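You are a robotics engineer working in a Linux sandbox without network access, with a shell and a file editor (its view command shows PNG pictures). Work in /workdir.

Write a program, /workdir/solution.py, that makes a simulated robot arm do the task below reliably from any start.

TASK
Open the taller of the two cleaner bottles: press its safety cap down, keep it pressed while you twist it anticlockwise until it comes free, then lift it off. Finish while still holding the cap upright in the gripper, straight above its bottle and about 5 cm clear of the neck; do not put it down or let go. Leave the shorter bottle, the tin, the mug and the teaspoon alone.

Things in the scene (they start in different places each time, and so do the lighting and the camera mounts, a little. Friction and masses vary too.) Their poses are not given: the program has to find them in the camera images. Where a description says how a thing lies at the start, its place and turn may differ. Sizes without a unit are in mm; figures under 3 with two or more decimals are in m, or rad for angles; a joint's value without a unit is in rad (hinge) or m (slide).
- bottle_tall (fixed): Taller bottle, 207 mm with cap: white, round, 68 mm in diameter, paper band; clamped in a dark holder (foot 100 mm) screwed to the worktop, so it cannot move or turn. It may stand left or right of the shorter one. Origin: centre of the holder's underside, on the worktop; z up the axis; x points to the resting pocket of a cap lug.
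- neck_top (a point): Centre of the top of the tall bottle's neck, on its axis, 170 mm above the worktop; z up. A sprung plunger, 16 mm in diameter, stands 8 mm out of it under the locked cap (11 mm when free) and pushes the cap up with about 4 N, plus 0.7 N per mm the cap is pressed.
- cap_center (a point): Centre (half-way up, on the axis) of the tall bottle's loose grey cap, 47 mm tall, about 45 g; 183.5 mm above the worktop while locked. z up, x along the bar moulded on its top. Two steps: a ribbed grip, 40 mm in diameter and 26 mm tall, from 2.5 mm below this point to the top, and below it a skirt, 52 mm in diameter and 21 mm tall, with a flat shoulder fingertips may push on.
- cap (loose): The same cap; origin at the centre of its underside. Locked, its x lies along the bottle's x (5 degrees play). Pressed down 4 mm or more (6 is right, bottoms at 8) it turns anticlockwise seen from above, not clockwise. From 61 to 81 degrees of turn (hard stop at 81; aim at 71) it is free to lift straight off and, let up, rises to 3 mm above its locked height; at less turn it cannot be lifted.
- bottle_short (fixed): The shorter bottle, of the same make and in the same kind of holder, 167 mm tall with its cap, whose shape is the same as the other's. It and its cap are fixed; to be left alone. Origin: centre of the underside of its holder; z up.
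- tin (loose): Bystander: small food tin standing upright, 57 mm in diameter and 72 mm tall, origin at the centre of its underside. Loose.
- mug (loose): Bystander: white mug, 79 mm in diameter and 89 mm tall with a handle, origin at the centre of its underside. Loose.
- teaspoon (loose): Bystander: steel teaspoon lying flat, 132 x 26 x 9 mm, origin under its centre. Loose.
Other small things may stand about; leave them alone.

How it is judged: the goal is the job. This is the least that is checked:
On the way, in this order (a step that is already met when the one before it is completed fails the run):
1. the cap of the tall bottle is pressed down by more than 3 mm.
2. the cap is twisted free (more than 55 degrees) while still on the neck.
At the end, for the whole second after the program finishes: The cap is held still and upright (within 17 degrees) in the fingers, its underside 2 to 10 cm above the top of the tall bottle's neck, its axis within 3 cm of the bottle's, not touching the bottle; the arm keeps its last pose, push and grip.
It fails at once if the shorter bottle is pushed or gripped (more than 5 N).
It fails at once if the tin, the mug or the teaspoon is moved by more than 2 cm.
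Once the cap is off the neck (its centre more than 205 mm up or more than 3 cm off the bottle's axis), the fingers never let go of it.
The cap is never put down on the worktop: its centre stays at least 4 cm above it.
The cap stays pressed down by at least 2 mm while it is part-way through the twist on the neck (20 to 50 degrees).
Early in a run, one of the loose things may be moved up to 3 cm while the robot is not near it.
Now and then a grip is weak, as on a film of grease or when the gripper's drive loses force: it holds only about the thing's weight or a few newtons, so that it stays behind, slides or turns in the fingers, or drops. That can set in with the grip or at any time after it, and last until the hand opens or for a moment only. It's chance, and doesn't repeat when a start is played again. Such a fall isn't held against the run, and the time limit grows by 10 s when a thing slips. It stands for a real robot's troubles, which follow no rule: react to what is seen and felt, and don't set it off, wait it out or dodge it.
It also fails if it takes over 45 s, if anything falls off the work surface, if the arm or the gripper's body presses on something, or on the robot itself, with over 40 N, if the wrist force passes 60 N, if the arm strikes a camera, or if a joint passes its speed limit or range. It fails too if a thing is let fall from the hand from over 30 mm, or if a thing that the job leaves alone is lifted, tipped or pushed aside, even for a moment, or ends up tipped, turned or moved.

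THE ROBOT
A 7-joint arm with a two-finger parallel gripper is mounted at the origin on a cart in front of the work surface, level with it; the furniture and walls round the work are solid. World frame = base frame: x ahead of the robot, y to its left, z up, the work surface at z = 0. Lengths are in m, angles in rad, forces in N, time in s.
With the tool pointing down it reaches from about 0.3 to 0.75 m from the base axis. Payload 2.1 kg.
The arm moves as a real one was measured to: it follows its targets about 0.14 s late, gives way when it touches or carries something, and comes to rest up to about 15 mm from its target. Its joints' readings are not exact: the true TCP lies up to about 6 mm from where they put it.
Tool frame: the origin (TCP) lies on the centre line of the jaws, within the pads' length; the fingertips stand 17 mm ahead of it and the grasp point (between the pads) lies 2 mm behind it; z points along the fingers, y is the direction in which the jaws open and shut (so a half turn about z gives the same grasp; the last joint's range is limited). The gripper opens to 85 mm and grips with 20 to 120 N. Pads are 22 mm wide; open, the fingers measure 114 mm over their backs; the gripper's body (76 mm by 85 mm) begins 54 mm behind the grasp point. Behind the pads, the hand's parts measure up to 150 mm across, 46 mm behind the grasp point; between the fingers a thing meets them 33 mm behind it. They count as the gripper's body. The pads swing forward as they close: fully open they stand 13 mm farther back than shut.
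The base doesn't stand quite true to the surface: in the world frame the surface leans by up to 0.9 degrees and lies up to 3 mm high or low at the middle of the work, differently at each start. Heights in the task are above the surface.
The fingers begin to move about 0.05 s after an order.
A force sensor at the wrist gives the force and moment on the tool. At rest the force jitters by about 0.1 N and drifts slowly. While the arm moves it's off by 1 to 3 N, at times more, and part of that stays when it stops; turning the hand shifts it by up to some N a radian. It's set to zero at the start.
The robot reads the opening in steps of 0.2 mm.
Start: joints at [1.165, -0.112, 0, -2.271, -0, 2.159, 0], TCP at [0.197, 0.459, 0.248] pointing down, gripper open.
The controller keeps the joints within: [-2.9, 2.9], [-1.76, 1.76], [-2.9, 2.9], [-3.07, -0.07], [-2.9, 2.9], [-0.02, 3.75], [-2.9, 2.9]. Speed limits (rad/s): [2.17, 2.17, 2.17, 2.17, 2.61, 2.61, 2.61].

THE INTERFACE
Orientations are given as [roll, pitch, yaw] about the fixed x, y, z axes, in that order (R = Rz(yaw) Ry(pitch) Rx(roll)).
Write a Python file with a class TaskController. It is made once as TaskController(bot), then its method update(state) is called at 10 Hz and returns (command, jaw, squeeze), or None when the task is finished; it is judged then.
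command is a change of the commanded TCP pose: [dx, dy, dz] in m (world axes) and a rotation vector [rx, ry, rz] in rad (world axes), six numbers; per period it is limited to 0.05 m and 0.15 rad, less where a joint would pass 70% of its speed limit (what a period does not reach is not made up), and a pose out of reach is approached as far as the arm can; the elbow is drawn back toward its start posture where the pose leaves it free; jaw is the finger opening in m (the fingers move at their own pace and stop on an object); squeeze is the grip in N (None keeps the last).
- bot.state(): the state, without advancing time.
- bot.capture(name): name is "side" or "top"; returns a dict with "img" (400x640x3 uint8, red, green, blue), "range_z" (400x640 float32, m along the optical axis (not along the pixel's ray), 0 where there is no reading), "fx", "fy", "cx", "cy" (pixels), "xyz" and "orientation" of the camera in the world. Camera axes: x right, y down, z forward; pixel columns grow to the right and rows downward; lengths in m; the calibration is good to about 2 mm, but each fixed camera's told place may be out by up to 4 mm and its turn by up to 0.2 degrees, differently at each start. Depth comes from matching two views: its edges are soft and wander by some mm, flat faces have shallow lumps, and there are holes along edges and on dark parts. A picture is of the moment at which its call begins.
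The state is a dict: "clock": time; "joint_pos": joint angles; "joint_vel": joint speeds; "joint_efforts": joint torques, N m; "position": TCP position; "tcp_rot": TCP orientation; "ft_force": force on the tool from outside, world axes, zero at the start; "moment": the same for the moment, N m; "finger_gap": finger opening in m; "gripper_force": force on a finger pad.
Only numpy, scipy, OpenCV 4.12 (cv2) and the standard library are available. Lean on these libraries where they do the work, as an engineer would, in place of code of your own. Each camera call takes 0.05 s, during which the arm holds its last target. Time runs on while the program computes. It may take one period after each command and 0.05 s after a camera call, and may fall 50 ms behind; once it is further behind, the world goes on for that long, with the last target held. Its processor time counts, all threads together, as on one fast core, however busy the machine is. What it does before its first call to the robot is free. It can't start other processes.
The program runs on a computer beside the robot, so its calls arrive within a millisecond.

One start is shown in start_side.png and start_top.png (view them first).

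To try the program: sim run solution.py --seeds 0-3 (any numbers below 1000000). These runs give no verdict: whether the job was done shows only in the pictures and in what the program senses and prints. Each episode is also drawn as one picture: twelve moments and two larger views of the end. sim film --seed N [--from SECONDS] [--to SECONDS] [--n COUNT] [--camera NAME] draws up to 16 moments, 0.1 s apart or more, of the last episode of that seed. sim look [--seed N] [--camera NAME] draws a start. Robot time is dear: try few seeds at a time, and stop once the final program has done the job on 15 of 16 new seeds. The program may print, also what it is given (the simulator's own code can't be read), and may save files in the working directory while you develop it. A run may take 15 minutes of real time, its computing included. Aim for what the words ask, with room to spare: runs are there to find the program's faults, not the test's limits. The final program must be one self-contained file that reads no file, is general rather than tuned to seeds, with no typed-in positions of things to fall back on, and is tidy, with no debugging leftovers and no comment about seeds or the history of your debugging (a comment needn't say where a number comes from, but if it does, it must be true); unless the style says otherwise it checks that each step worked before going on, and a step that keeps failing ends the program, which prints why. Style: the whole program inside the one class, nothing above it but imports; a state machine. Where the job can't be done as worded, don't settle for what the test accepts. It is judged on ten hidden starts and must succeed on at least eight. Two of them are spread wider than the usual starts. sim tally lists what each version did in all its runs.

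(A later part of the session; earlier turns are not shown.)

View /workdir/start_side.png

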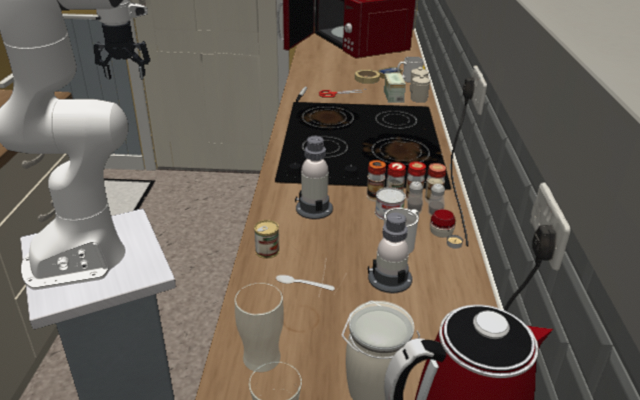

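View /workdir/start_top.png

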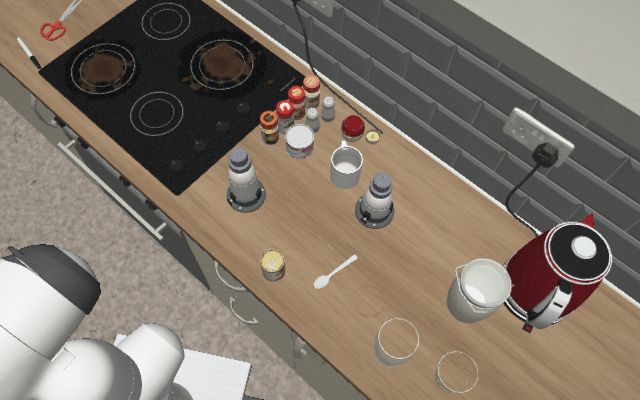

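```bash
cd /workdir; cat > exp.py <<'E'
import numpy as np, pickle, time
from scipy.spatial.transform import Rotation as Ro
class TaskController:
    def __init__(s,bot):
        s.bot=bot; s.g=s.run(); s.log=[]; s.jaw=.085; s.sq=20; s.ph=''; s.caps=[]
    def cloud(s,c):
        z=c['range_z'];v,u=np.indices(z.shape)
        P=np.stack([(u-c['cx'])/c['fx']*z,(v-c['cy'])/c['fy']*z,z],-1)
        return (P@Ro.from_euler('xyz',c['orientation']).as_matrix().T+c['xyz'])[z>0]
    def update(s,st):
        s.st=st; s.p=st['position']; s.R=Ro.from_euler('xyz',st['tcp_rot']); s.F=st['ft_force']
        try: c=next(s.g)
        except StopIteration:
            pickle.dump((s.log,s.caps),open(f'/workdir/data/e{s.id}.pkl','wb')); print(s.id); return None
        s.log.append((s.ph,st,c,s.jaw))
        return c,s.jaw,s.sq
    def err(s,yaw): return (Ro.from_euler('xyz',[np.pi,0,yaw])*s.R.inv()).as_rotvec()
    def move(s,goal,yaw,v,w,hold,ki=.3,mask=np.ones(6)):
        p0=s.ref.copy(); y0=s.yaw; n=max(1,int(np.ceil(max(np.linalg.norm(goal-p0)/v,abs(yaw-y0)/w)*15)))
        hist=[(p0,y0)]*2
        for i in range(n+hold):
            a=min(1,(i+1)/n);a=a*a*(3-2*a)
            r=p0+a*(goal-p0);y=y0+a*(yaw-y0)
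            d=np.r_[r-s.ref,0,0,y-s.yaw]; s.ref=r;s.yaw=y
            hp,hy=hist[-2]; hp=(hp+hist[-1][0])/2;hy=(hy+hist[-1][1])/2; hist.append((r,y))
            if i>=n or n<2: d+=ki*np.r_[hp-s.p,s.err(hy)]*mask
            yield d
    def wait(s,n):
        for i in range(n): yield np.zeros(6)
    def snap(s): s.caps.append((s.ph,s.st,{n:s.bot.capture(n) for n in('side','top')}))
    def run(s):
        P=s.cloud(s.bot.capture('top'))
        m=(P[:,2]>.195)&(P[:,2]<.23)&(P[:,0]>.3)&(P[:,0]<.7)&(abs(P[:,1])<.3)
        c=np.median(P[m],0);print(c); s.id=int(c[0]*1e4)
        s.ref=s.p.copy();s.yaw=s.st['tcp_rot'][2]
        s.ph='over'; yield from s.move(np.r_[c[:2],.275],1.45,.35,.8,10)
        s.ph='down'; yield from s.move(np.r_[c[:2],.205],1.45,.08,.8,10)
        for yaw in(1.45,-.12):
            s.ph='close'; s.jaw=.03; yield from s.wait(14)
            y=s.R.apply([0,1,0]);y[2]=0
            d=y*(y@(s.p-s.ref));print(d);
            s.ph='null'; yield from s.move(s.ref+d,yaw,.05,.8,4,0)
            s.ph='open'; s.jaw=.07 if yaw>1 else .045; yield from s.wait(4)
            s.ph='turn'; yield from s.move(s.ref,-.12,.05,1.0,8)
        s.snap()
        F0=s.F.copy(); s.ph='seat'
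        for i in range(60):
            if s.F[2]-F0[2]>17:break
            e=np.r_[s.ref-s.p,s.err(s.yaw)]*.2;e[2]=-.0012
            yield e
        s.ph='grip';s.jaw=.03;s.sq=60; yield from s.wait(8); s.snap()
        M0=s.st['moment'][2]
        s.ph='twist'
        for i in range(60):
            t=s.st['tcp_rot'][2]+.12
            if abs(s.st['moment'][2]-M0)>.7 or t>1.6:break
            e=np.r_[0,0,.0003*(s.F[2]-F0[2]-13),0,0,.07 if t<1.1 else .02]
            yield e
        s.ph='stop'; yield from s.wait(3)
        s.yaw=s.st['tcp_rot'][2]; s.ref=s.p.copy()
        s.ph='back'; yield from s.move(s.ref,s.yaw-.17,.05,.5,6,mask=np.array([0,0,0,0,0,1]))
        s.ph='lift'
        for i in range(60):
            if s.F[2]-F0[2]<-12 or s.p[2]>s.ref[2]+.065:break
            e=np.r_[s.ref-s.p,s.err(s.yaw)]*.1;e[2]=.003
            yield e
        s.ph='end'; yield from s.wait(5); s.snap()
E
cat > show.py <<'E'
import pickle,sys,numpy as np
L=pickle.load(open(sys.argv[1],'rb'))[0]
cum=np.r_[L[0][1]['position'],0,0,L[0][1]['tcp_rot'][2]]
f=lambda a,w=6,d=1:' '.join(f'{x:{w}.{d}f}' for x in a)
for ph,st,c,j in L:
    r=np.degrees(st['tcp_rot']);r[0]=r[0]%360-180
    if len(sys.argv)<3 or float(sys.argv[2])<=st['clock']<=float(sys.argv[3]):
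      print(f"{st['clock']:5.2f} {ph[:7]:7}p{f(st['position']*1e3)} c-p{f((cum[:3]-st['position'])*1e3,5)} r{f(r,4)} {np.degrees(cum[5])-r[2]:4.1f} F{f(st['ft_force'],5)} M{f(st['moment'],5,2)} g{st['finger_gap']*1e3:.1f} {st['gripper_force']:.0f}")
    cum+=c
E
sim run exp.py --seeds 0; ls data pics; python3 show.py data/e*.pkl
```

```text
seed 0: ran (30.05 s)
  peaks (forces smoothed over 0.04 s; joint_speed as a share of its limit): {'wrist_N': 27.92, 'joint_speed': 0.38}
  printed:
    [ 0.54108689 -0.14631755  0.20537913]
    [ 0.00160088 -0.00019462  0.        ]
    [ 0.00037758  0.00313736 -0.        ]
    5410
seed 0 drawn, picture: /workdir/pics/film_7_0.png
1 run
data:
c0.pkl
c1.pkl
c2.pkl
c3.pkl
c4.pkl
c5.pkl
e5410.pkl

pics:
film_7_0.png
 0.00 over   p 197.2  459.1  248.0 c-p  0.0   0.0   0.0 r-0.0  0.0 66.7  0.0 F  0.0   0.0   0.0 M-0.00 -0.00 -0.00 g85.5 0
 0.15 over   p 197.3  459.1  248.0 c-p  1.1  -2.0   0.1 r 0.0  0.0 66.7  0.1 F  0.0   0.1  -0.0 M 0.00  0.00  0.00 g85.1 0
 0.25 over   p 197.5  458.8  247.8 c-p  4.1  -7.4   0.6 r 0.0  0.1 66.7  0.2 F -0.3   0.2   0.1 M 0.03  0.04  0.01 g85.1 0
 0.35 over   p 199.4  456.7  246.5 c-p  7.5 -14.6   2.3 r 0.0  0.2 66.6  0.6 F -0.6   1.6   0.8 M 0.05  0.07  0.01 g85.1 0
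 0.45 over   p 204.2  451.8  244.3 c-p  9.7 -22.1   5.0 r 0.1  0.5 66.7  0.9 F -0.3   0.9   0.6 M 0.09  0.06  0.00 g85.1 0
 0.55 over   p 212.0  443.0  242.5 c-p 10.7 -28.7   7.5 r 0.2  0.8 66.9  1.1 F -0.6   1.3  -1.5 M 0.10  0.04  0.00 g85.1 0
 0.65 over   p 221.9  430.2  242.1 c-p 11.1 -34.1   8.7 r 0.4  0.9 67.2  1.3 F -0.8   2.0  -0.1 M 0.09  0.00 -0.01 g85.1 0
 0.75 over   p 233.3  414.0  243.1 c-p 11.4 -38.4   8.7 r 0.6  0.9 67.5  1.5 F -2.1  -0.3   0.8 M 0.08  0.00  0.00 g85.1 0
 0.85 over   p 246.3  394.5  244.7 c-p 11.3 -41.6   8.0 r 0.6  0.7 68.0  1.6 F -0.1  -0.6   0.2 M 0.07 -0.01 -0.01 g85.1 0
 0.95 over   p 260.2  372.2  246.5 c-p 11.3 -43.9   7.4 r 0.6  0.6 68.5  1.7 F -1.0  -0.5  -0.9 M 0.07 -0.01  0.00 g85.1 0
 1.05 over   p 274.8  347.3  248.2 c-p 11.6 -45.2   6.8 r 0.5  0.5 69.2  1.8 F -0.4   0.8   0.5 M 0.06 -0.01  0.00 g85.1 0
 1.15 over   p 290.0  320.5  249.8 c-p 12.0 -45.9   6.4 r 0.5  0.5 69.8  1.9 F  0.5   0.6  -0.0 M 0.05 -0.01  0.00 g85.1 0
 1.25 over   p 305.8  292.1  251.4 c-p 12.4 -46.1   6.2 r 0.5  0.4 70.5  2.0 F -0.7   0.7  -0.0 M 0.04 -0.01  0.00 g85.1 0
 1.35 over   p 322.1  262.6  252.9 c-p 12.9 -46.0   6.0 r 0.5  0.3 71.3  2.0 F -0.9   1.8  -2.0 M 0.04 -0.01 -0.00 g85.1 0
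 1.45 over   p 338.5  232.3  254.4 c-p 13.5 -45.7   5.8 r 0.5  0.2 72.1  2.0 F -0.4  -1.2  -0.1 M 0.03 -0.01  0.00 g85.1 0
 1.55 over   p 355.0  201.5  255.9 c-p 14.2 -45.1   5.6 r 0.5  0.1 72.9  2.0 F -0.5   1.3   0.4 M 0.03 -0.01 -0.00 g85.1 0
 1.65 over   p 370.9  170.6  256.7 c-p 15.5 -44.4   6.1 r 0.4 -0.1 73.7  2.0 F  0.4   1.3   1.8 M 0.03 -0.07 -0.01 g85.1 0
 1.75 over   p 384.9  139.4  256.3 c-p 18.4 -43.2   7.9 r 0.5 -0.3 74.6  2.0 F  0.1   1.3  -1.0 M-0.01 -0.06 -0.00 g85.1 0
 1.85 over   p 398.2  109.2  257.6 c-p 21.9 -42.4   7.9 r 0.5 -0.8 75.4  1.9 F  0.8  -0.2  -1.1 M-0.03 -0.03  0.01 g85.1 0
 1.95 over   p 411.2   80.3  261.3 c-p 25.1 -42.1   5.5 r 0.2 -1.5 76.3  1.8 F  1.4  -0.1  -0.7 M-0.04  0.01 -0.00 g85.1 0
 2.05 over   p 424.8   51.9  265.2 c-p 27.1 -41.2   2.8 r-0.1 -2.0 77.1  1.7 F  1.3   0.4   0.5 M-0.04  0.02  0.00 g85.1 0
 2.15 over   p 438.8   23.2  268.2 c-p 28.0 -38.7   1.0 r-0.6 -2.0 78.0  1.5 F -1.3   0.9  -0.5 M-0.05  0.03 -0.00 g85.1 0
 2.25 over   p 452.9   -5.3  269.9 c-p 27.9 -34.8   0.3 r-1.0 -1.5 78.9  1.3 F  0.4  -0.3   1.3 M-0.08  0.03  0.00 g85.1 0
 2.35 over   p 466.3  -31.1  271.0 c-p 27.4 -31.7   0.3 r-1.1 -1.0 79.7  1.2 F -0.2   0.1  -0.4 M-0.05  0.03  0.00 g85.1 0
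 2.45 over   p 479.4  -53.9  271.7 c-p 25.9 -29.5   0.5 r-1.1 -0.8 80.3  1.1 F -0.5   0.9  -0.4 M-0.03  0.02 -0.00 g85.1 0
 2.55 over   p 492.2  -74.7  272.2 c-p 23.4 -26.8   0.8 r-1.2 -0.7 80.9  1.0 F -0.4  -0.1  -0.0 M-0.03 -0.01  0.01 g85.1 0
 2.65 over   p 503.7  -93.4  272.5 c-p 20.6 -23.5   1.2 r-1.2 -0.4 81.4  0.9 F  0.2  -0.3   0.2 M-0.03 -0.00 -0.00 g85.1 0
 2.75 over   p 513.7 -109.9  272.6 c-p 17.8 -19.4   1.7 r-1.1 -0.2 81.8  0.8 F  0.5   1.0  -1.2 M-0.01 -0.01  0.00 g85.1 0
 2.85 over   p 522.0 -124.5  272.5 c-p 14.7 -14.1   2.2 r-1.0  0.1 82.1  0.8 F  0.2  -1.1   0.6 M-0.02 -0.02 -0.01 g85.1 0
 2.95 over   p 528.5 -136.2  272.4 c-p 11.5  -8.2   2.5 r-0.9  0.4 82.3  0.7 F  0.3  -0.3   0.4 M-0.04 -0.02  0.01 g85.1 0
 3.05 over   p 533.3 -143.8  272.2 c-p  7.8  -2.5   2.8 r-0.8  0.6 82.5  0.6 F -0.2  -1.1   0.7 M-0.02 -0.05 -0.00 g85.1 0
 3.15 over   p 536.4 -147.3  271.9 c-p  6.9   0.5   3.9 r-0.6  0.8 82.6  0.6 F -0.1  -0.3  -0.6 M 0.00 -0.03  0.00 g85.1 0
 3.25 over   p 538.4 -147.6  272.2 c-p  6.3   1.2   4.6 r-0.4  0.7 82.8  0.6 F -0.3  -0.2   0.1 M 0.03 -0.02 -0.00 g85.1 0
 3.35 over   p 540.0 -147.0  273.2 c-p  5.4   0.9   4.4 r-0.2  0.6 82.9  0.5 F -0.5  -0.4   0.0 M 0.04 -0.02 -0.00 g85.1 0
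 3.45 over   p 541.3 -146.4  274.4 c-p  4.5   0.5   3.8 r-0.0  0.4 83.1  0.4 F -0.6   0.1   0.2 M 0.04 -0.03  0.00 g85.1 0
 3.55 over   p 542.0 -146.2  275.2 c-p  3.7   0.3   3.1 r 0.0  0.3 83.1  0.4 F -0.3  -0.1  -0.2 M 0.03 -0.03  0.00 g85.1 0
 3.65 over   p 542.3 -146.3  275.7 c-p  3.2   0.4   2.6 r 0.1  0.2 83.1  0.4 F -0.6   0.1  -0.2 M 0.03 -0.03 -0.00 g85.1 0
 3.75 over   p 542.2 -146.6  275.7 c-p  2.9   0.7   2.4 r 0.1  0.1 83.1  0.3 F -0.4   0.1  -0.4 M 0.03 -0.03 -0.00 g85.1 0
 3.85 over   p 542.1 -146.9  275.5 c-p  2.6   1.1   2.4 r 0.1  0.1 83.1  0.3 F -0.4   0.0  -0.2 M 0.02 -0.02  0.00 g85.1 0
 3.95 over   p 542.1 -146.9  275.3 c-p  2.3   1.3   2.5 r 0.1  0.0 83.1  0.3 F -0.5   0.2  -0.2 M 0.02 -0.03  0.00 g85.1 0
 4.05 down   p 542.1 -146.8  275.1 c-p  2.0   1.3   2.6 r 0.1 -0.0 83.1  0.3 F -0.5   0.1  -0.2 M 0.02 -0.02  0.00 g85.1 0
 4.15 down   p 542.2 -146.6  274.9 c-p  2.0   1.1   1.7 r 0.1 -0.1 83.1  0.3 F -0.6   0.2  -0.1 M 0.03 -0.03  0.00 g85.1 0
 4.25 down   p 542.2 -146.4  274.7 c-p  2.0   0.9  -0.9 r 0.2 -0.1 83.1  0.3 F -0.4   0.1   0.2 M 0.02 -0.03 -0.01 g85.1 0
 4.35 down   p 542.1 -146.3  273.9 c-p  2.0   0.8  -4.5 r 0.2 -0.1 83.2  0.3 F -0.4  -0.2  -0.1 M 0.02 -0.03 -0.00 g85.1 0
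 4.45 down   p 541.9 -146.4  271.7 c-p  2.3   0.9  -7.9 r 0.5 -0.1 83.1  0.3 F -0.1   0.4  -0.1 M 0.02 -0.04 -0.00 g85.1 0
 4.55 down   p 541.5 -146.4  267.8 c-p  2.7   1.0 -10.6 r 0.8 -0.1 83.1  0.3 F  0.1   0.7   0.0 M 0.02 -0.03 -0.01 g85.1 0
 4.65 down   p 541.7 -146.5  262.1 c-p  2.4   1.1 -12.0 r 1.0 -0.0 83.1  0.3 F  0.1   0.1   0.1 M 0.02 -0.06  0.00 g85.1 0
 4.75 down   p 542.1 -146.6  254.8 c-p  2.1   1.1 -12.2 r 1.1  0.0 83.1  0.3 F -0.7  -0.7   0.8 M 0.02 -0.07  0.00 g85.1 0
 4.85 down   p 542.3 -146.7  246.9 c-p  1.9   1.2 -11.7 r 1.1  0.0 83.1  0.3 F -0.2  -0.6  -0.2 M 0.02 -0.05  0.00 g85.1 0
 4.95 down   p 542.4 -146.8  238.9 c-p  1.8   1.3 -10.8 r 1.2  0.0 83.1  0.3 F -0.0   0.2   0.1 M 0.02 -0.06 -0.00 g85.1 0
 5.05 down   p 542.4 -146.8  231.4 c-p  1.8   1.4  -9.8 r 1.2  0.1 83.1  0.3 F -0.4  -0.2  -0.1 M 0.02 -0.07 -0.00 g85.1 0
 5.15 down   p 542.4 -146.9  224.5 c-p  1.8   1.4  -8.6 r 1.2  0.1 83.1  0.3 F -1.6  -0.3  -0.9 M 0.02 -0.06  0.00 g85.1 0
 5.25 down   p 542.3 -146.9  218.5 c-p  1.8   1.4  -6.9 r 1.2  0.1 83.1  0.3 F -0.4  -1.0   0.2 M 0.02 -0.06  0.00 g85.1 0
 5.35 down   p 542.3 -146.9  213.6 c-p  1.9   1.5  -4.9 r 1.3  0.1 83.2  0.3 F -0.3   0.3   0.4 M 0.02 -0.06 -0.00 g85.1 0
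 5.45 down   p 542.2 -147.0  210.1 c-p  1.9   1.5  -2.4 r 1.3  0.1 83.2  0.3 F -0.6  -0.0   0.1 M 0.02 -0.06  0.00 g85.1 0
 5.55 down   p 542.5 -147.0  208.1 c-p  1.3   1.7  -1.9 r 1.2  0.0 83.2  0.3 F -0.3   0.1   0.5 M 0.02 -0.07 -0.00 g85.1 0
 5.65 down   p 543.1 -147.1  206.9 c-p  0.3   2.0  -1.5 r 1.0  0.0 83.2  0.2 F -0.8   0.2   0.5 M 0.03 -0.06 -0.00 g85.1 0
 5.75 down   p 543.6 -147.2  205.4 c-p -0.8   2.4  -0.6 r 0.7  0.0 83.1  0.2 F -0.2  -0.2   0.3 M 0.02 -0.05 -0.00 g85.1 0
 5.85 down   p 543.8 -147.3  203.7 c-p -1.8   2.7   0.9 r 0.4  0.0 83.1  0.2 F -0.3  -0.0  -0.0 M 0.03 -0.04  0.00 g85.1 0
 5.95 down   p 543.8 -147.3  202.3 c-p -2.6   3.0   2.8 r 0.3 -0.0 83.1  0.2 F  0.1  -0.0   0.2 M 0.02 -0.04 -0.00 g85.1 0
 6.05 down   p 543.7 -147.1  201.3 c-p -3.3   3.1   4.6 r 0.2 -0.0 83.1  0.2 F -0.4   0.1   0.1 M 0.02 -0.02  0.01 g85.1 0
 6.15 down   p 543.8 -147.0  200.8 c-p -4.2   3.2   6.2 r 0.1 -0.1 83.1  0.2 F -0.3   0.1  -0.1 M 0.03 -0.03 -0.00 g85.1 0
 6.25 down   p 543.9 -146.9  200.8 c-p -5.1   3.3   7.5 r 0.1 -0.1 83.1  0.2 F -0.5   0.1   0.1 M 0.02 -0.03  0.01 g85.1 0
 6.35 down   p 544.0 -146.7  201.2 c-p -6.0   3.3   8.3 r 0.1 -0.2 83.1  0.2 F -0.4   0.1   0.2 M 0.02 -0.03 -0.01 g85.1 0
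 6.45 close  p 544.0 -146.5  202.2 c-p -6.9   3.2   8.5 r-0.0 -0.2 83.1  0.1 F -0.4   0.2  -0.1 M 0.01 -0.03  0.00 g85.1 0
 6.55 close  p 543.7 -146.2  203.4 c-p -6.6   2.9   7.3 r-0.2 -0.3 83.1  0.1 F -0.8  -0.3  -0.1 M 0.01 -0.02 -0.01 g79.5 0
 6.65 close  p 543.3 -145.9  204.3 c-p -6.2   2.6   6.4 r-0.2 -0.4 83.1  0.1 F -0.2   0.0  -0.1 M 0.01 -0.02  0.01 g65.8 0
 6.75 close  p 543.0 -145.6  204.7 c-p -5.9   2.4   6.0 r-0.3 -0.4 83.1  0.1 F -0.3   0.2   0.1 M 0.02 -0.02 -0.00 g51.0 0
 6.85 close  p 542.9 -145.5  204.8 c-p -5.8   2.2   5.8 r-0.3 -0.5 83.1  0.1 F -1.1  -0.0   3.2 M-0.00  0.30  0.00 g39.2 24
 6.95 close  p 542.8 -145.5  204.9 c-p -5.7   2.2   5.8 r-0.3 -0.5 83.1  0.1 F -0.4  -0.1   0.4 M-0.10  0.00  0.01 g39.2 24
 7.05 close  p 542.8 -145.5  204.9 c-p -5.7   2.3   5.8 r-0.3 -0.5 83.1  0.1 F -0.3  -0.3   0.5 M-0.07  0.01  0.01 g39.2 24
 7.15 close  p 542.8 -145.5  204.9 c-p -5.7   2.3   5.8 r-0.3 -0.6 83.1  0.2 F -0.5  -0.1   0.3 M-0.07  0.02  0.01 g39.2 24
 7.25 close  p 542.8 -145.5  204.9 c-p -5.7   2.3   5.8 r-0.3 -0.6 83.1  0.2 F -0.5  -0.1   0.2 M-0.07  0.03  0.01 g39.2 24
 7.35 close  p 542.8 -145.5  204.9 c-p -5.7   2.3   5.8 r-0.3 -0.6 83.1  0.2 F -0.3   0.1   0.6 M-0.08  0.04  0.01 g39.2 24
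 7.45 close  p 542.8 -145.5  204.9 c-p -5.7   2.3   5.8 r-0.3 -0.7 83.1  0.2 F -0.3  -0.2   0.5 M-0.09  0.04  0.01 g39.2 24
 7.55 close  p 542.8 -145.5  204.9 c-p -5.7   2.3   5.8 r-0.3 -0.7 83.1  0.2 F -0.5  -0.2   0.5 M-0.11  0.05  0.02 g39.2 24
 7.65 close  p 542.8 -145.6  204.9 c-p -5.7   2.3   5.8 r-0.3 -0.7 83.1  0.2 F -0.5  -0.4   0.5 M-0.12  0.06  0.01 g39.2 24
 7.75 close  p 542.8 -145.6  204.9 c-p -5.7   2.3   5.8 r-0.3 -0.7 83.1  0.2 F -0.6  -0.2   0.3 M-0.13  0.07  0.01 g39.2 24
 7.85 null   p 542.8 -145.6  204.9 c-p -5.7   2.3   5.8 r-0.3 -0.8 83.1  0.2 F -0.5  -0.3   0.3 M-0.14  0.08  0.01 g39.2 24
 7.95 null   p 542.8 -145.6  204.9 c-p -4.1   2.1   5.8 r-0.3 -0.8 83.1  0.2 F -0.5  -0.3   0.6 M-0.17  0.10  0.01 g39.2 24
 8.05 null   p 542.8 -145.6  204.9 c-p -4.1   2.1   5.8 r-0.3 -0.8 83.1  0.2 F -0.6  -0.2   0.6 M-0.17  0.11  0.01 g39.2 24
 8.15 null   p 542.8 -145.6  204.9 c-p -4.1   2.1   5.8 r-0.3 -0.8 83.1  0.2 F -0.6  -0.3   0.8 M-0.19  0.11  0.01 g39.2 24
 8.25 null   p 542.8 -145.6  204.9 c-p -4.1   2.1   5.8 r-0.4 -0.9 83.1  0.2 F -0.6  -0.6   0.9 M-0.20  0.12  0.01 g39.2 24
 8.35 open   p 542.8 -145.6  204.9 c-p -4.1   2.1   5.8 r-0.4 -0.9 83.0  0.2 F -0.8  -0.6   1.0 M-0.21  0.12  0.01 g39.2 24
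 8.45 open   p 542.6 -145.4  204.7 c-p -3.9   1.9   6.0 r-0.3 -0.9 83.1  0.2 F -0.7   0.1   0.2 M-0.02  0.01 -0.00 g44.9 0
 8.55 open   p 542.8 -144.6  204.6 c-p -4.1   1.1   6.0 r-0.3 -0.9 83.1  0.1 F -0.3  -0.0  -0.2 M 0.00 -0.01 -0.00 g59.7 0
 8.65 open   p 543.0 -143.9  204.6 c-p -4.3   0.5   6.1 r-0.3 -0.9 83.2  0.1 F -0.2  -0.4  -0.2 M-0.00 -0.02  0.01 g69.9 0
 8.75 turn   p 543.1 -143.7  204.6 c-p -4.4   0.2   6.0 r-0.3 -1.0 83.2  0.0 F -0.4   0.1  -0.2 M-0.01 -0.00  0.00 g69.9 0
 8.85 turn   p 543.1 -143.7  204.6 c-p -4.4   0.3   6.1 r-0.3 -1.0 83.2 -0.4 F -0.4   0.1  -0.2 M-0.00 -0.02  0.00 g69.9 0
 8.95 turn   p 543.0 -144.1  204.6 c-p -4.3   0.6   6.1 r-0.3 -1.0 83.2 -1.7 F -0.9  -0.1  -0.1 M-0.01 -0.00  0.01 g69.9 0
 9.05 turn   p 542.8 -144.6  204.6 c-p -4.1   1.2   6.1 r-0.3 -1.0 82.5 -3.1 F -0.9  -0.5   0.1 M-0.01  0.01  0.01 g69.9 0
 9.15 turn   p 542.7 -144.9  204.6 c-p -4.1   1.4   6.1 r-0.3 -1.0 80.8 -4.2 F  0.0  -0.0   0.2 M-0.01 -0.00  0.00 g69.9 0
 9.25 turn   p 542.8 -144.7  204.6 c-p -4.1   1.3   6.1 r-0.3 -1.0 78.3 -5.1 F -0.3   0.0   0.2 M-0.01  0.00  0.00 g69.9 0
 9.35 turn   p 543.1 -144.4  204.6 c-p -4.4   0.9   6.0 r-0.2 -1.1 75.2 -6.0 F  0.2   0.0  -0.2 M-0.01 -0.00  0.01 g69.9 0
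 9.45 turn   p 543.4 -144.1  204.7 c-p -4.7   0.7   5.9 r-0.2 -1.1 71.5 -6.7 F -0.0   0.2   0.5 M-0.01  0.01  0.00 g69.9 0
 9.55 turn   p 543.8 -144.0  204.8 c-p -5.1   0.5   5.9 r-0.2 -1.1 67.2 -7.3 F  0.2   0.1  -0.4 M-0.02  0.01 -0.00 g69.9 0
 9.65 turn   p 544.1 -143.9  204.9 c-p -5.4   0.5   5.8 r-0.2 -1.1 62.5 -7.7 F  0.8  -0.8   0.3 M-0.01  0.01  0.01 g69.9 0
 9.75 turn   p 544.3 -143.8  204.8 c-p -5.6   0.4   5.8 r-0.1 -1.2 57.5 -8.1 F  0.0  -0.5   0.0 M-0.01  0.02  0.01 g69.9 0
 9.85 turn   p 544.4 -143.7  204.7 c-p -5.7   0.3   6.0 r-0.1 -1.2 52.2 -8.3 F  0.1  -0.0   0.5 M-0.01  0.02 -0.00 g69.9 0
 9.95 turn   p 544.5 -143.6  204.6 c-p -5.8   0.1   6.1 r 0.0 -1.2 46.7 -8.4 F -0.0   0.4  -0.5 M-0.01  0.02  0.01 g69.9 0
10.05 turn   p 544.6 -143.5  204.5 c-p -5.9   0.0   6.2 r 0.1 -1.2 41.1 -8.5 F  0.3   0.7  -0.4 M 0.00  0.03  0.00 g69.9 0
10.15 turn   p 544.5 -143.7  204.5 c-p -5.8   0.2   6.2 r 0.2 -1.1 35.5 -8.4 F  0.5   0.7  -0.8 M-0.00  0.03  0.00 g69.9 0
10.25 turn   p 544.4 -143.9  204.5 c-p -5.8   0.4   6.2 r 0.2 -1.0 30.0 -8.2 F -0.6   0.1   0.1 M 0.01  0.03 -0.00 g69.9 0
10.35 turn   p 544.4 -144.2  204.4 c-p -5.7   0.7   6.2 r 0.2 -0.9 24.6 -8.0 F  0.7  -1.2  -0.6 M 0.00  0.05  0.00 g69.9 0
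10.45 turn   p 544.3 -144.4  204.5 c-p -5.6   0.9   6.2 r 0.1 -0.8 19.4 -7.6 F  0.5   0.2  -0.4 M 0.02  0.04 -0.01 g69.9 0
10.55 turn   p 544.2 -144.6  204.4 c-p -5.6   1.1   6.2 r 0.1 -0.7 14.5 -7.1 F  1.3  -0.7   0.5 M 0.02  0.05 -0.01 g69.9 0
10.65 turn   p 544.2 -144.7  204.4 c-p -5.5   1.2   6.2 r 0.1 -0.6  9.9 -6.5 F  1.3  -1.2   0.7 M 0.02  0.05 -0.01 g69.9 0
10.75 turn   p 544.2 -144.8  204.4 c-p -5.5   1.3   6.2 r 0.0 -0.6  5.8 -5.8 F  0.7  -1.5   0.6 M 0.03  0.05 -0.02 g69.9 0
10.85 turn   p 544.2 -144.9  204.4 c-p -5.5   1.4   6.2 r-0.0 -0.6  2.2 -5.0 F  0.5  -1.4  -0.4 M 0.04  0.05 -0.01 g69.9 0
10.95 turn   p 544.2 -144.8  204.4 c-p -5.5   1.4   6.2 r-0.0 -0.6 -0.8 -4.1 F  1.5  -1.3  -0.1 M 0.04  0.05 -0.02 g69.9 0
11.05 turn   p 544.2 -144.7  204.4 c-p -5.5   1.3   6.2 r-0.0 -0.5 -3.2 -3.1 F  1.6  -0.7   0.1 M 0.04  0.05 -0.02 g69.9 0
11.15 turn   p 544.2 -144.6  204.4 c-p -5.5   1.1   6.2 r-0.1 -0.5 -4.7 -1.9 F  0.6  -0.9  -0.3 M 0.04  0.05 -0.02 g69.9 0
11.25 turn   p 544.3 -144.4  204.4 c-p -6.0   0.4   6.4 r-0.0 -0.5 -5.7 -1.6 F  0.9  -0.8   0.0 M 0.05  0.06 -0.01 g69.9 0
11.35 turn   p 544.3 -144.4  204.4 c-p -6.5  -0.2   6.6 r-0.0 -0.5 -6.3 -1.3 F  0.6  -1.0  -0.0 M 0.05  0.05 -0.01 g69.9 0
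11.45 turn   p 544.3 -144.5  204.4 c-p -7.0  -0.8   6.8 r-0.1 -0.5 -6.8 -1.0 F  0.8  -1.0  -0.4 M 0.04  0.05 -0.01 g69.9 0
11.55 turn   p 544.2 -144.5  204.4 c-p -7.4  -1.4   6.9 r-0.1 -0.5 -7.0 -0.8 F  1.0  -0.8   0.0 M 0.05  0.06 -0.01 g69.9 0
11.65 turn   p 544.2 -144.5  204.4 c-p -7.9  -2.0   7.1 r-0.1 -0.5 -7.1 -0.7 F  0.9  -0.8   0.1 M 0.05  0.05 -0.01 g69.9 0
11.75 turn   p 544.0 -144.5  204.4 c-p -8.1  -2.6   7.4 r-0.1 -0.5 -7.1 -0.7 F  1.1  -1.3   0.1 M 0.05  0.04 -0.02 g69.9 0
11.85 turn   p 543.4 -144.7  204.2 c-p -7.9  -3.0   7.7 r-0.1 -0.4 -7.1 -0.6 F  0.8  -1.2   0.2 M 0.06  0.04 -0.01 g69.9 0
< truncated lines 140-184 >
....5  -4.8 r 0.0  0.6 -6.8 -0.7 F -0.9  -0.4   2.3 M 0.28  0.46  0.02 g45.1 1
16.55 seat   p 541.1 -142.5  197.6 c-p  3.1  -4.8  -5.8 r 0.0  0.5 -6.8 -0.7 F -1.6   0.0   4.0 M 0.29  0.69  0.01 g45.1 2
16.65 seat   p 541.3 -142.6  197.5 c-p  3.4  -4.9  -6.9 r 0.0  0.5 -6.8 -0.8 F -1.8   0.1   4.4 M 0.36  0.78  0.02 g45.1 2
16.75 seat   p 541.5 -142.7  197.3 c-p  3.5  -5.0  -7.9 r 0.0  0.4 -6.8 -0.8 F -2.2   0.4   5.1 M 0.39  0.86  0.02 g45.1 2
16.85 seat   p 541.7 -142.7  197.1 c-p  3.7  -5.0  -8.9 r 0.0  0.3 -6.8 -0.8 F -2.3   0.4   5.8 M 0.45  0.94  0.01 g45.1 3
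16.95 seat   p 541.8 -142.7  196.8 c-p  3.8  -5.2  -9.8 r 0.0  0.2 -6.8 -0.8 F -2.6   0.2   6.2 M 0.48  1.04  0.02 g45.1 3
17.05 seat   p 541.7 -142.7  196.4 c-p  4.1  -5.3 -10.6 r 0.0  0.2 -6.8 -0.8 F -2.6   0.2   6.6 M 0.49  1.06  0.03 g45.1 3
17.15 seat   p 541.7 -142.7  195.9 c-p  4.4  -5.4 -11.3 r-0.0  0.1 -6.8 -0.8 F -3.1   0.5   7.0 M 0.52  1.11  0.04 g45.1 3
17.25 seat   p 541.7 -142.7  195.4 c-p  4.7  -5.5 -12.0 r-0.0  0.1 -6.8 -0.8 F -3.3   0.6   7.3 M 0.54  1.14  0.03 g45.1 3
17.35 seat   p 541.7 -142.7  195.0 c-p  5.0  -5.7 -12.8 r-0.0  0.0 -6.8 -0.8 F -3.0   0.5   7.3 M 0.54  1.16  0.03 g45.1 4
17.45 seat   p 541.7 -142.7  194.7 c-p  5.3  -5.8 -13.7 r-0.0 -0.0 -6.8 -0.8 F -3.3   0.5   7.7 M 0.55  1.19  0.04 g45.1 4
17.55 seat   p 541.6 -142.7  194.3 c-p  5.6  -5.9 -14.5 r-0.0 -0.1 -6.8 -0.8 F -3.2   0.7   7.7 M 0.57  1.22  0.04 g45.1 4
17.65 seat   p 541.6 -142.7  193.9 c-p  5.9  -6.1 -15.2 r-0.0 -0.1 -6.8 -0.8 F -3.6   0.8   8.0 M 0.59  1.28  0.04 g45.1 4
17.75 seat   p 541.6 -142.7  193.3 c-p  6.2  -6.2 -15.8 r-0.0 -0.1 -6.8 -0.8 F -3.9   0.9   8.7 M 0.64  1.34  0.05 g45.1 4
17.85 seat   p 541.6 -142.8  192.7 c-p  6.4  -6.3 -16.4 r-0.0 -0.0 -6.8 -0.8 F -3.9   1.3   9.0 M 0.66  1.41  0.05 g45.1 5
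17.95 seat   p 541.6 -142.8  192.1 c-p  6.7  -6.4 -17.1 r-0.0 -0.0 -6.8 -0.8 F -4.3   1.5   9.9 M 0.69  1.47  0.05 g45.1 5
18.05 seat   p 541.7 -142.7  191.6 c-p  7.0  -6.5 -17.8 r-0.0  0.0 -6.8 -0.8 F -4.4   1.2  10.4 M 0.72  1.54  0.05 g45.1 5
18.15 seat   p 541.7 -142.8  191.1 c-p  7.3  -6.7 -18.5 r-0.0  0.0 -6.8 -0.9 F -4.7   1.3  10.6 M 0.75  1.60  0.05 g45.1 5
18.25 seat   p 541.7 -142.7  190.6 c-p  7.5  -6.8 -19.2 r-0.0  0.1 -6.8 -0.9 F -5.2   1.1  11.0 M 0.78  1.67  0.05 g45.1 5
18.35 seat   p 541.7 -142.7  190.0 c-p  7.8  -6.9 -19.8 r-0.0  0.1 -6.8 -0.9 F -5.2   1.4  12.0 M 0.81  1.79  0.05 g45.1 6
18.45 seat   p 541.7 -142.8  189.9 c-p  8.1  -7.0 -20.9 r-0.0  0.1 -6.8 -0.9 F -5.8   1.4  12.6 M 0.85  1.90  0.06 g45.1 6
18.55 seat   p 541.7 -142.8  189.9 c-p  8.4  -7.2 -22.1 r-0.0  0.1 -6.8 -0.9 F -6.0   1.7  13.4 M 0.90  1.97  0.06 g45.1 7
18.65 seat   p 541.7 -142.8  189.8 c-p  8.7  -7.3 -23.2 r-0.0  0.1 -6.8 -0.9 F -6.3   1.8  13.9 M 0.94  2.08  0.08 g45.1 7
18.75 seat   p 541.7 -142.8  189.8 c-p  8.9  -7.4 -24.4 r-0.0  0.1 -6.8 -0.9 F -6.6   1.8  14.8 M 0.98  2.17  0.07 g45.1 7
18.85 seat   p 541.7 -142.8  189.8 c-p  9.2  -7.5 -25.6 r-0.0  0.1 -6.8 -0.9 F -7.1   1.9  15.7 M 1.03  2.28  0.08 g45.1 8
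18.95 seat   p 541.7 -142.8  189.7 c-p  9.5  -7.6 -26.7 r-0.0  0.0 -6.8 -0.9 F -7.4   2.2  16.3 M 1.08  2.37  0.09 g45.1 8
19.05 grip   p 541.7 -142.8  189.7 c-p  9.8  -7.8 -27.9 r-0.0  0.0 -6.8 -0.9 F -7.6   2.1  17.2 M 1.12  2.47  0.09 g45.1 8
19.15 grip   p 542.1 -140.9  190.3 c-p  9.3  -9.6 -28.5 r 0.1  0.0 -6.7 -1.0 F-13.8   5.6  23.9 M 1.82  3.67  0.12 g39.4 23
19.25 grip   p 542.3 -140.7  190.7 c-p  9.1  -9.9 -28.9 r-0.1 -0.0 -6.6 -1.1 F -8.4   4.3  18.7 M 1.65  2.61  0.10 g38.5 66
19.35 grip   p 542.3 -140.6  190.7 c-p  9.1  -9.9 -28.9 r-0.1 -0.0 -6.6 -1.1 F -8.5   3.9  18.7 M 1.52  2.65  0.10 g38.5 66
19.45 grip   p 542.3 -140.7  190.7 c-p  9.1  -9.9 -28.9 r-0.1 -0.0 -6.6 -1.1 F -8.6   3.9  18.8 M 1.51  2.65  0.10 g38.5 66
19.55 grip   p 542.3 -140.6  190.7 c-p  9.1  -9.9 -28.9 r-0.1 -0.0 -6.6 -1.1 F -8.5   3.8  18.5 M 1.51  2.64  0.11 g38.5 66
19.65 grip   p 542.3 -140.7  190.7 c-p  9.1  -9.9 -28.9 r-0.1 -0.0 -6.6 -1.1 F -8.5   3.8  18.7 M 1.52  2.65  0.09 g38.5 66
19.75 grip   p 542.3 -140.7  190.7 c-p  9.1  -9.9 -28.9 r-0.1 -0.0 -6.6 -1.1 F -8.5   3.8  18.6 M 1.52  2.65  0.11 g38.5 66
19.85 twist  p 542.3 -140.6  190.7 c-p  9.1  -9.9 -28.9 r-0.1 -0.0 -6.6 -1.1 F -8.5   3.8  18.6 M 1.51  2.65  0.10 g38.5 66
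20.05 twist  p 542.3 -140.6  190.7 c-p  9.1  -9.9 -27.1 r-0.1 -0.0 -6.5  2.8 F -8.5   2.4  18.1 M 1.18  2.62  0.00 g38.5 66
20.15 twist  p 542.5 -140.5  190.7 c-p  8.9 -10.0 -25.6 r-0.1 -0.0 -4.8  5.1 F -6.7   2.2  15.9 M 1.25  2.20 -0.07 g38.5 65
20.25 twist  p 542.8 -140.3  190.7 c-p  8.7 -10.3 -24.7 r-0.1 -0.1 -1.7  6.0 F -7.2   3.2  15.3 M 1.35  2.18 -0.13 g38.5 65
20.35 twist  p 542.9 -140.0  190.7 c-p  8.5 -10.5 -24.0 r-0.1 -0.1  1.9  6.4 F -7.3   3.5  14.9 M 1.38  2.17 -0.14 g38.5 65
20.45 twist  p 542.9 -140.0  190.7 c-p  8.5 -10.5 -23.4 r-0.0 -0.1  5.7  6.6 F -7.3   4.1  14.8 M 1.39  2.16 -0.13 g38.5 65
20.55 twist  p 543.0 -140.1  190.7 c-p  8.5 -10.4 -22.9 r-0.0 -0.2  9.7  6.6 F -7.1   3.5  14.4 M 1.39  2.14 -0.13 g38.5 65
20.65 twist  p 543.0 -140.2  190.7 c-p  8.4 -10.3 -22.4 r 0.0 -0.2 13.7  6.6 F -6.5   3.4  14.1 M 1.39  2.12 -0.13 g38.5 64
20.75 twist  p 543.1 -140.4  190.7 c-p  8.4 -10.1 -22.1 r 0.0 -0.2 17.7  6.6 F -7.5   3.7  13.4 M 1.38  2.10 -0.11 g38.5 64
20.85 twist  p 543.1 -140.6  190.8 c-p  8.3  -9.9 -22.0 r 0.0 -0.3 21.8  6.6 F -6.6   3.5  14.7 M 1.37  2.07 -0.10 g38.5 64
20.95 twist  p 543.1 -140.8  190.8 c-p  8.3  -9.8 -21.5 r 0.0 -0.3 25.8  6.6 F -7.1   3.4  13.8 M 1.35  2.02 -0.09 g38.5 64
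21.05 twist  p 543.2 -141.0  190.8 c-p  8.2  -9.6 -21.2 r-0.0 -0.4 29.8  6.5 F -6.9   3.9  13.3 M 1.34  1.96 -0.09 g38.5 64
21.15 twist  p 543.3 -141.1  190.8 c-p  8.2  -9.4 -21.1 r-0.0 -0.4 33.9  6.5 F -5.7   4.3  13.2 M 1.33  1.90 -0.09 g38.5 64
21.25 twist  p 543.4 -141.2  190.8 c-p  8.1  -9.3 -21.0 r-0.1 -0.5 37.9  6.5 F -5.1   4.0  13.0 M 1.33  1.85 -0.08 g38.5 64
21.35 twist  p 543.5 -141.4  190.8 c-p  8.0  -9.2 -21.0 r-0.1 -0.5 42.0  6.4 F -5.9   3.8  13.0 M 1.30  1.81 -0.07 g38.5 64
21.45 twist  p 543.6 -141.6  190.8 c-p  7.9  -9.0 -21.0 r-0.2 -0.5 46.0  6.4 F -5.9   3.8  12.7 M 1.33  1.75 -0.07 g38.5 64
21.55 twist  p 543.7 -141.7  190.8 c-p  7.8  -8.8 -21.0 r-0.2 -0.6 50.1  6.4 F -6.7   4.7  12.8 M 1.31  1.69 -0.07 g38.5 64
21.65 twist  p 543.8 -141.8  190.8 c-p  7.7  -8.7 -21.1 r-0.3 -0.6 54.1  6.3 F -5.7   5.1  12.8 M 1.33  1.67 -0.06 g38.5 64
21.75 twist  p 543.9 -141.9  190.8 c-p  7.5  -8.6 -21.1 r-0.3 -0.6 58.1  6.3 F -5.4   5.2  12.7 M 1.34  1.59 -0.08 g38.5 64
21.85 twist  p 544.0 -142.0  190.8 c-p  7.4  -8.5 -21.2 r-0.4 -0.6 61.7  3.9 F -4.5   4.3  13.7 M 1.38  1.56 -0.05 g38.5 64
21.95 twist  p 544.0 -142.1  190.8 c-p  7.4  -8.4 -20.9 r-0.4 -0.6 63.9  2.8 F -5.0   3.8  11.5 M 1.04  1.49 -0.03 g38.5 63
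22.05 twist  p 544.0 -142.5  190.3 c-p  7.5  -8.0 -20.9 r-0.4 -0.6 65.4  2.4 F -6.0   3.6  15.2 M 1.08  1.82  0.01 g39.8 14
22.15 twist  p 545.3 -143.6  190.0 c-p  6.1  -6.9 -19.8 r-0.7 -0.6 66.8  2.2 F -1.8   1.5   9.4 M 0.39  0.54 -0.00 g43.9 6
22.25 twist  p 543.9 -143.1  191.1 c-p  7.6  -7.4 -22.1 r-0.4 -0.6 68.0  2.2 F -5.4   3.2  11.2 M 1.02  1.53 -0.01 g38.3 62
22.35 twist  p 543.9 -143.2  190.6 c-p  7.5  -7.3 -22.0 r-0.4 -0.6 69.1  2.2 F -6.6   5.1  16.3 M 1.38  1.98 -0.06 g38.3 64
22.45 twist  p 544.0 -143.2  190.6 c-p  7.5  -7.4 -21.0 r-0.5 -0.6 70.3  2.2 F -5.8   4.8  16.0 M 1.35  1.77 -0.06 g38.3 64
22.55 twist  p 544.0 -143.1  190.6 c-p  7.4  -7.4 -20.1 r-0.5 -0.6 71.4  2.2 F -5.6   4.4  15.0 M 1.36  1.69 -0.07 g38.3 64
22.65 twist  p 544.0 -143.0  190.6 c-p  7.4  -7.5 -19.4 r-0.5 -0.6 72.5  2.2 F -5.7   4.5  15.4 M 1.42  1.67 -0.10 g38.3 64
22.75 twist  p 544.1 -142.9  190.6 c-p  7.4  -7.6 -18.7 r-0.5 -0.6 73.6  2.3 F -6.1   5.1  15.8 M 1.52  1.88 -0.14 g38.3 64
22.85 twist  p 544.1 -142.8  190.6 c-p  7.3  -7.7 -17.8 r-0.5 -0.6 74.7  2.3 F -7.4   5.9  16.6 M 1.71  2.41 -0.16 g38.3 64
22.95 twist  p 544.1 -142.7  190.6 c-p  7.4  -7.8 -16.7 r-0.5 -0.5 75.8  2.4 F -9.0   6.3  17.5 M 1.83  2.68 -0.17 g38.3 64
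23.05 twist  p 543.9 -142.5  190.6 c-p  7.5  -8.0 -15.3 r-0.5 -0.5 77.0  2.4 F -9.0   5.8  17.4 M 1.84  2.60 -0.17 g38.3 64
23.15 twist  p 543.8 -142.4  190.6 c-p  7.7  -8.2 -14.0 r-0.4 -0.5 78.1  2.4 F -8.3   6.5  16.1 M 1.86  2.52 -0.17 g38.3 64
23.25 twist  p 543.6 -142.2  190.6 c-p  7.9  -8.3 -13.0 r-0.4 -0.5 79.3  2.3 F -8.2   6.3  15.6 M 1.88  2.45 -0.18 g38.3 64
23.35 twist  p 543.5 -142.1  190.6 c-p  7.9  -8.4 -12.2 r-0.4 -0.5 80.3  2.5 F -7.6   6.6  14.7 M 1.90  2.33 -0.36 g38.3 63
23.45 twist  p 543.5 -142.1  190.6 c-p  7.9  -8.5 -11.7 r-0.4 -0.5 81.2  2.8 F -7.9   6.1  14.2 M 1.82  2.27 -0.56 g38.3 63
23.55 stop   p 543.5 -142.0  190.6 c-p  7.9  -8.5 -11.3 r-0.4 -0.5 81.9  3.2 F -7.3   5.8  13.7 M 1.70  2.22 -0.77 g38.3 63
23.65 stop   p 543.5 -142.0  190.6 c-p  7.9  -8.5 -11.4 r-0.4 -0.5 82.5  2.6 F -7.1   4.6  12.4 M 1.47  2.02 -0.87 g38.3 65
23.75 stop   p 543.5 -142.0  190.6 c-p  7.9  -8.5 -11.3 r-0.4 -0.5 82.6  2.4 F -7.1   5.1  12.5 M 1.51  2.00 -0.89 g38.3 65
23.85 back   p 543.5 -142.0  190.6 c-p  7.9  -8.5 -11.3 r-0.4 -0.5 82.7  2.4 F -6.9   5.0  12.5 M 1.49  2.00 -0.90 g38.3 65
23.95 back   p 543.5 -142.0  190.6 c-p  7.9  -8.5 -11.4 r-0.4 -0.6 82.7  1.7 F -6.7   4.6  12.5 M 1.40  2.02 -0.88 g38.3 65
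24.05 back   p 543.5 -142.0  190.6 c-p  7.9  -8.5 -11.3 r-0.4 -0.6 82.6 -0.0 F -6.9   5.2  12.3 M 1.46  2.01 -0.80 g38.3 65
24.15 back   p 543.5 -142.2  190.6 c-p  8.0  -8.4 -11.4 r-0.4 -0.8 82.0 -1.8 F -7.0   5.7  13.1 M 1.63  2.05 -0.53 g38.3 66
24.25 back   p 543.5 -142.3  190.6 c-p  8.0  -8.3 -11.4 r-0.4 -0.8 80.9 -3.0 F -6.8   5.8  13.4 M 1.60  2.14 -0.23 g38.3 66
24.35 back   p 543.4 -142.3  190.6 c-p  8.0  -8.2 -11.4 r-0.4 -0.8 79.4 -3.4 F -7.1   5.4  13.7 M 1.58  2.05 -0.07 g38.3 66
24.45 back   p 543.5 -142.5  190.7 c-p  8.0  -8.0 -11.4 r-0.4 -0.8 78.0 -2.7 F -6.0   4.6  11.6 M 1.43  1.61 -0.05 g38.3 65
24.55 back   p 543.5 -142.6  190.7 c-p  8.0  -7.9 -11.4 r-0.4 -0.8 76.9 -3.0 F -4.0   4.5  10.1 M 1.31  1.19 -0.04 g38.3 65
24.65 back   p 543.5 -142.9  190.7 c-p  8.0  -7.6 -11.4 r-0.4 -0.8 75.7 -3.0 F -4.1   4.3   9.4 M 1.19  1.04 -0.03 g38.3 65
24.75 back   p 543.5 -143.2  190.8 c-p  7.9  -7.3 -11.5 r-0.4 -0.7 74.5 -2.6 F -4.0   3.9   8.9 M 1.19  1.02 -0.03 g38.3 65
24.85 back   p 543.6 -143.4  190.8 c-p  7.8  -7.1 -11.5 r-0.4 -0.7 73.6 -2.2 F -3.4   4.0   8.8 M 1.16  1.01 -0.03 g38.3 65
24.95 back   p 543.6 -143.6  190.8 c-p  7.8  -6.9 -11.5 r-0.4 -0.7 73.0 -1.8 F -3.4   4.0   8.7 M 1.16  0.99 -0.03 g38.3 65
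25.05 lift   p 543.7 -143.7  190.8 c-p  7.8  -6.8 -11.5 r-0.4 -0.7 72.7 -1.5 F -3.3   3.9   8.8 M 1.17  0.99 -0.03 g38.3 65
25.15 lift   p 543.7 -143.7  190.9 c-p  7.7  -6.6  -8.6 r-0.4 -0.7 72.5 -1.3 F -3.7   3.8   8.5 M 1.16  1.07 -0.02 g38.3 65
25.25 lift   p 543.8 -143.8  190.9 c-p  7.6  -6.4  -5.7 r-0.4 -0.7 72.5 -1.2 F -4.5   3.7   8.2 M 1.17  1.32 -0.02 g38.3 65
25.35 lift   p 543.9 -143.8  191.0 c-p  7.5  -6.2  -2.7 r-0.4 -0.7 72.5 -1.2 F -5.6   4.0   7.7 M 1.18  1.52 -0.03 g38.3 64
25.45 lift   p 543.9 -143.8  191.2 c-p  7.5  -6.0   0.0 r-0.4 -0.7 72.4 -1.1 F -5.3   4.0   6.9 M 1.15  1.52 -0.03 g38.3 64
25.55 lift   p 544.0 -143.8  192.0 c-p  7.4  -5.8   2.2 r-0.3 -0.7 72.4 -1.1 F -5.3   3.5   6.3 M 1.09  1.53 -0.03 g38.3 64
25.65 lift   p 544.0 -143.9  193.2 c-p  7.2  -5.6   4.0 r-0.2 -0.7 72.4 -1.0 F -5.3   3.5   5.5 M 1.01  1.50 -0.04 g38.3 64
25.75 lift   p 544.1 -143.9  194.5 c-p  7.1  -5.4   5.8 r-0.1 -0.7 72.4 -1.0 F -5.4   3.4   5.3 M 0.95  1.48 -0.04 g38.3 64
25.85 lift   p 544.2 -143.9  195.6 c-p  6.9  -5.1   7.6 r 0.1 -0.6 72.5 -0.9 F -5.1   2.9   4.1 M 0.90  1.48 -0.03 g38.3 64
25.95 lift   p 544.3 -144.0  196.8 c-p  6.8  -4.9   9.5 r 0.2 -0.6 72.5 -0.9 F -4.9   3.1   3.5 M 0.84  1.44 -0.03 g38.3 64
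26.05 lift   p 544.4 -144.0  198.1 c-p  6.7  -4.8  11.2 r 0.3 -0.6 72.5 -0.8 F -5.1   2.5   2.6 M 0.78  1.39 -0.04 g38.3 63
26.15 lift   p 544.4 -144.0  199.5 c-p  6.5  -4.5  12.8 r 0.3 -0.6 72.5 -0.8 F -4.5   2.1   1.2 M 0.70  1.32 -0.04 g38.3 63
26.25 lift   p 544.4 -144.0  201.0 c-p  6.4  -4.4  14.3 r 0.4 -0.6 72.5 -0.7 F -4.5   2.1   0.6 M 0.63  1.24 -0.03 g38.3 63
26.35 lift   p 544.4 -144.0  202.2 c-p  6.3  -4.2  16.1 r 0.4 -0.6 72.5 -0.7 F -3.7   1.7  -1.8 M 0.52  1.04 -0.04 g38.3 63
26.45 lift   p 544.5 -144.0  202.6 c-p  6.2  -3.9  18.6 r 0.4 -0.6 72.5 -0.6 F -3.9   1.5  -2.1 M 0.48  1.05 -0.04 g38.3 63
26.55 lift   p 544.5 -144.0  203.8 c-p  6.0  -3.8  20.5 r 0.5 -0.6 72.5 -0.6 F -3.8   1.7  -2.5 M 0.48  1.08 -0.04 g38.3 63
26.65 lift   p 544.7 -143.8  206.1 c-p  5.7  -3.7  21.2 r 0.5 -0.6 72.5 -0.6 F -3.8   1.9  -1.9 M 0.46  1.05 -0.03 g38.3 63
26.75 lift   p 545.6 -143.9  209.6 c-p  4.7  -3.4  20.6 r 0.3 -0.6 72.5 -0.6 F -1.0  -0.5  -1.6 M-0.02  0.08  0.02 g38.3 63
26.85 lift   p 549.9 -145.2  216.0 c-p  0.3  -1.9  17.3 r-0.5 -0.6 72.5 -0.5 F -1.5   0.2  -0.6 M-0.01 -0.01 -0.00 g38.3 63
26.95 lift   p 553.1 -146.1  221.6 c-p -3.6  -0.8  14.6 r-1.1 -0.6 72.5 -0.5 F -0.2  -0.0  -0.2 M-0.01 -0.02  0.00 g38.3 63
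27.05 lift   p 553.8 -146.0  225.4 c-p -5.3  -0.4  13.9 r-1.2 -0.6 72.6 -0.5 F -0.3  -0.3  -0.3 M 0.00  0.00  0.00 g38.3 63
27.15 lift   p 553.3 -145.5  228.2 c-p -5.8  -0.5  14.1 r-1.1 -0.6 72.6 -0.5 F  0.1  -0.3  -0.4 M 0.01  0.02  0.00 g38.3 63
27.25 lift   p 552.4 -144.9  230.7 c-p -5.9  -0.8  14.5 r-1.0 -0.6 72.6 -0.5 F -0.0  -0.3  -1.1 M 0.01  0.02  0.01 g38.3 63
27.35 lift   p 551.5 -144.3  233.5 c-p -5.8  -1.1  14.8 r-0.9 -0.6 72.7 -0.5 F -0.1   0.4  -1.0 M 0.02  0.02  0.00 g38.3 63
27.45 lift   p 550.6 -143.9  236.5 c-p -5.8  -1.3  14.8 r-0.8 -0.5 72.7 -0.5 F -0.1   0.1  -0.2 M 0.02  0.01 -0.01 g38.3 63
27.55 lift   p 549.8 -143.5  239.6 c-p -5.7  -1.5  14.7 r-0.7 -0.5 72.7 -0.5 F  0.0   0.4  -1.0 M 0.01  0.01  0.00 g38.3 63
27.65 lift   p 549.1 -143.2  242.7 c-p -5.6  -1.6  14.6 r-0.6 -0.5 72.7 -0.5 F -0.3  -0.0  -0.3 M 0.01  0.01 -0.00 g38.3 63
27.75 lift   p 548.5 -142.9  245.7 c-p -5.5  -1.8  14.5 r-0.5 -0.5 72.7 -0.5 F -0.3   0.0  -0.2 M 0.00  0.01 -0.00 g38.3 63
27.85 lift   p 547.9 -142.6  248.7 c-p -5.4  -2.0  14.5 r-0.5 -0.5 72.8 -0.5 F -0.6   0.1  -0.5 M 0.02  0.00 -0.00 g38.3 63
27.95 lift   p 547.4 -142.5  251.7 c-p -5.4  -2.0  14.5 r-0.4 -0.5 72.8 -0.5 F -0.2  -0.3  -0.4 M 0.01 -0.00  0.00 g38.3 63
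28.05 lift   p 547.0 -142.4  254.7 c-p -5.3  -2.1  14.6 r-0.3 -0.4 72.8 -0.5 F -0.1   0.1  -0.0 M 0.02  0.00 -0.00 g38.3 63
28.15 end    p 546.6 -142.4  257.7 c-p -5.3  -2.1  14.6 r-0.3 -0.4 72.9 -0.5 F  0.3   0.3  -1.4 M 0.01 -0.00  0.00 g38.3 63
28.25 end    p 546.3 -142.3  260.5 c-p -5.0  -2.1  11.8 r-0.3 -0.3 72.9 -0.5 F -0.4  -0.1  -0.7 M 0.02 -0.00 -0.00 g38.3 63
28.35 end    p 546.2 -142.3  262.2 c-p -5.0  -2.1  10.0 r-0.3 -0.3 72.9 -0.5 F -0.2   0.2  -0.4 M 0.02 -0.01 -0.00 g38.3 63
28.45 end    p 546.2 -142.3  262.6 c-p -4.9  -2.1   9.6 r-0.3 -0.3 72.9 -0.5 F -0.2   0.2  -0.4 M 0.02 -0.00 -0.00 g38.3 63
28.55 end    p 546.1 -142.4  262.6 c-p -4.8  -2.1   9.7 r-0.3 -0.3 72.9 -0.5 F  0.1   0.2  -0.7 M 0.01 -0.00  0.01 g38.3 63
```

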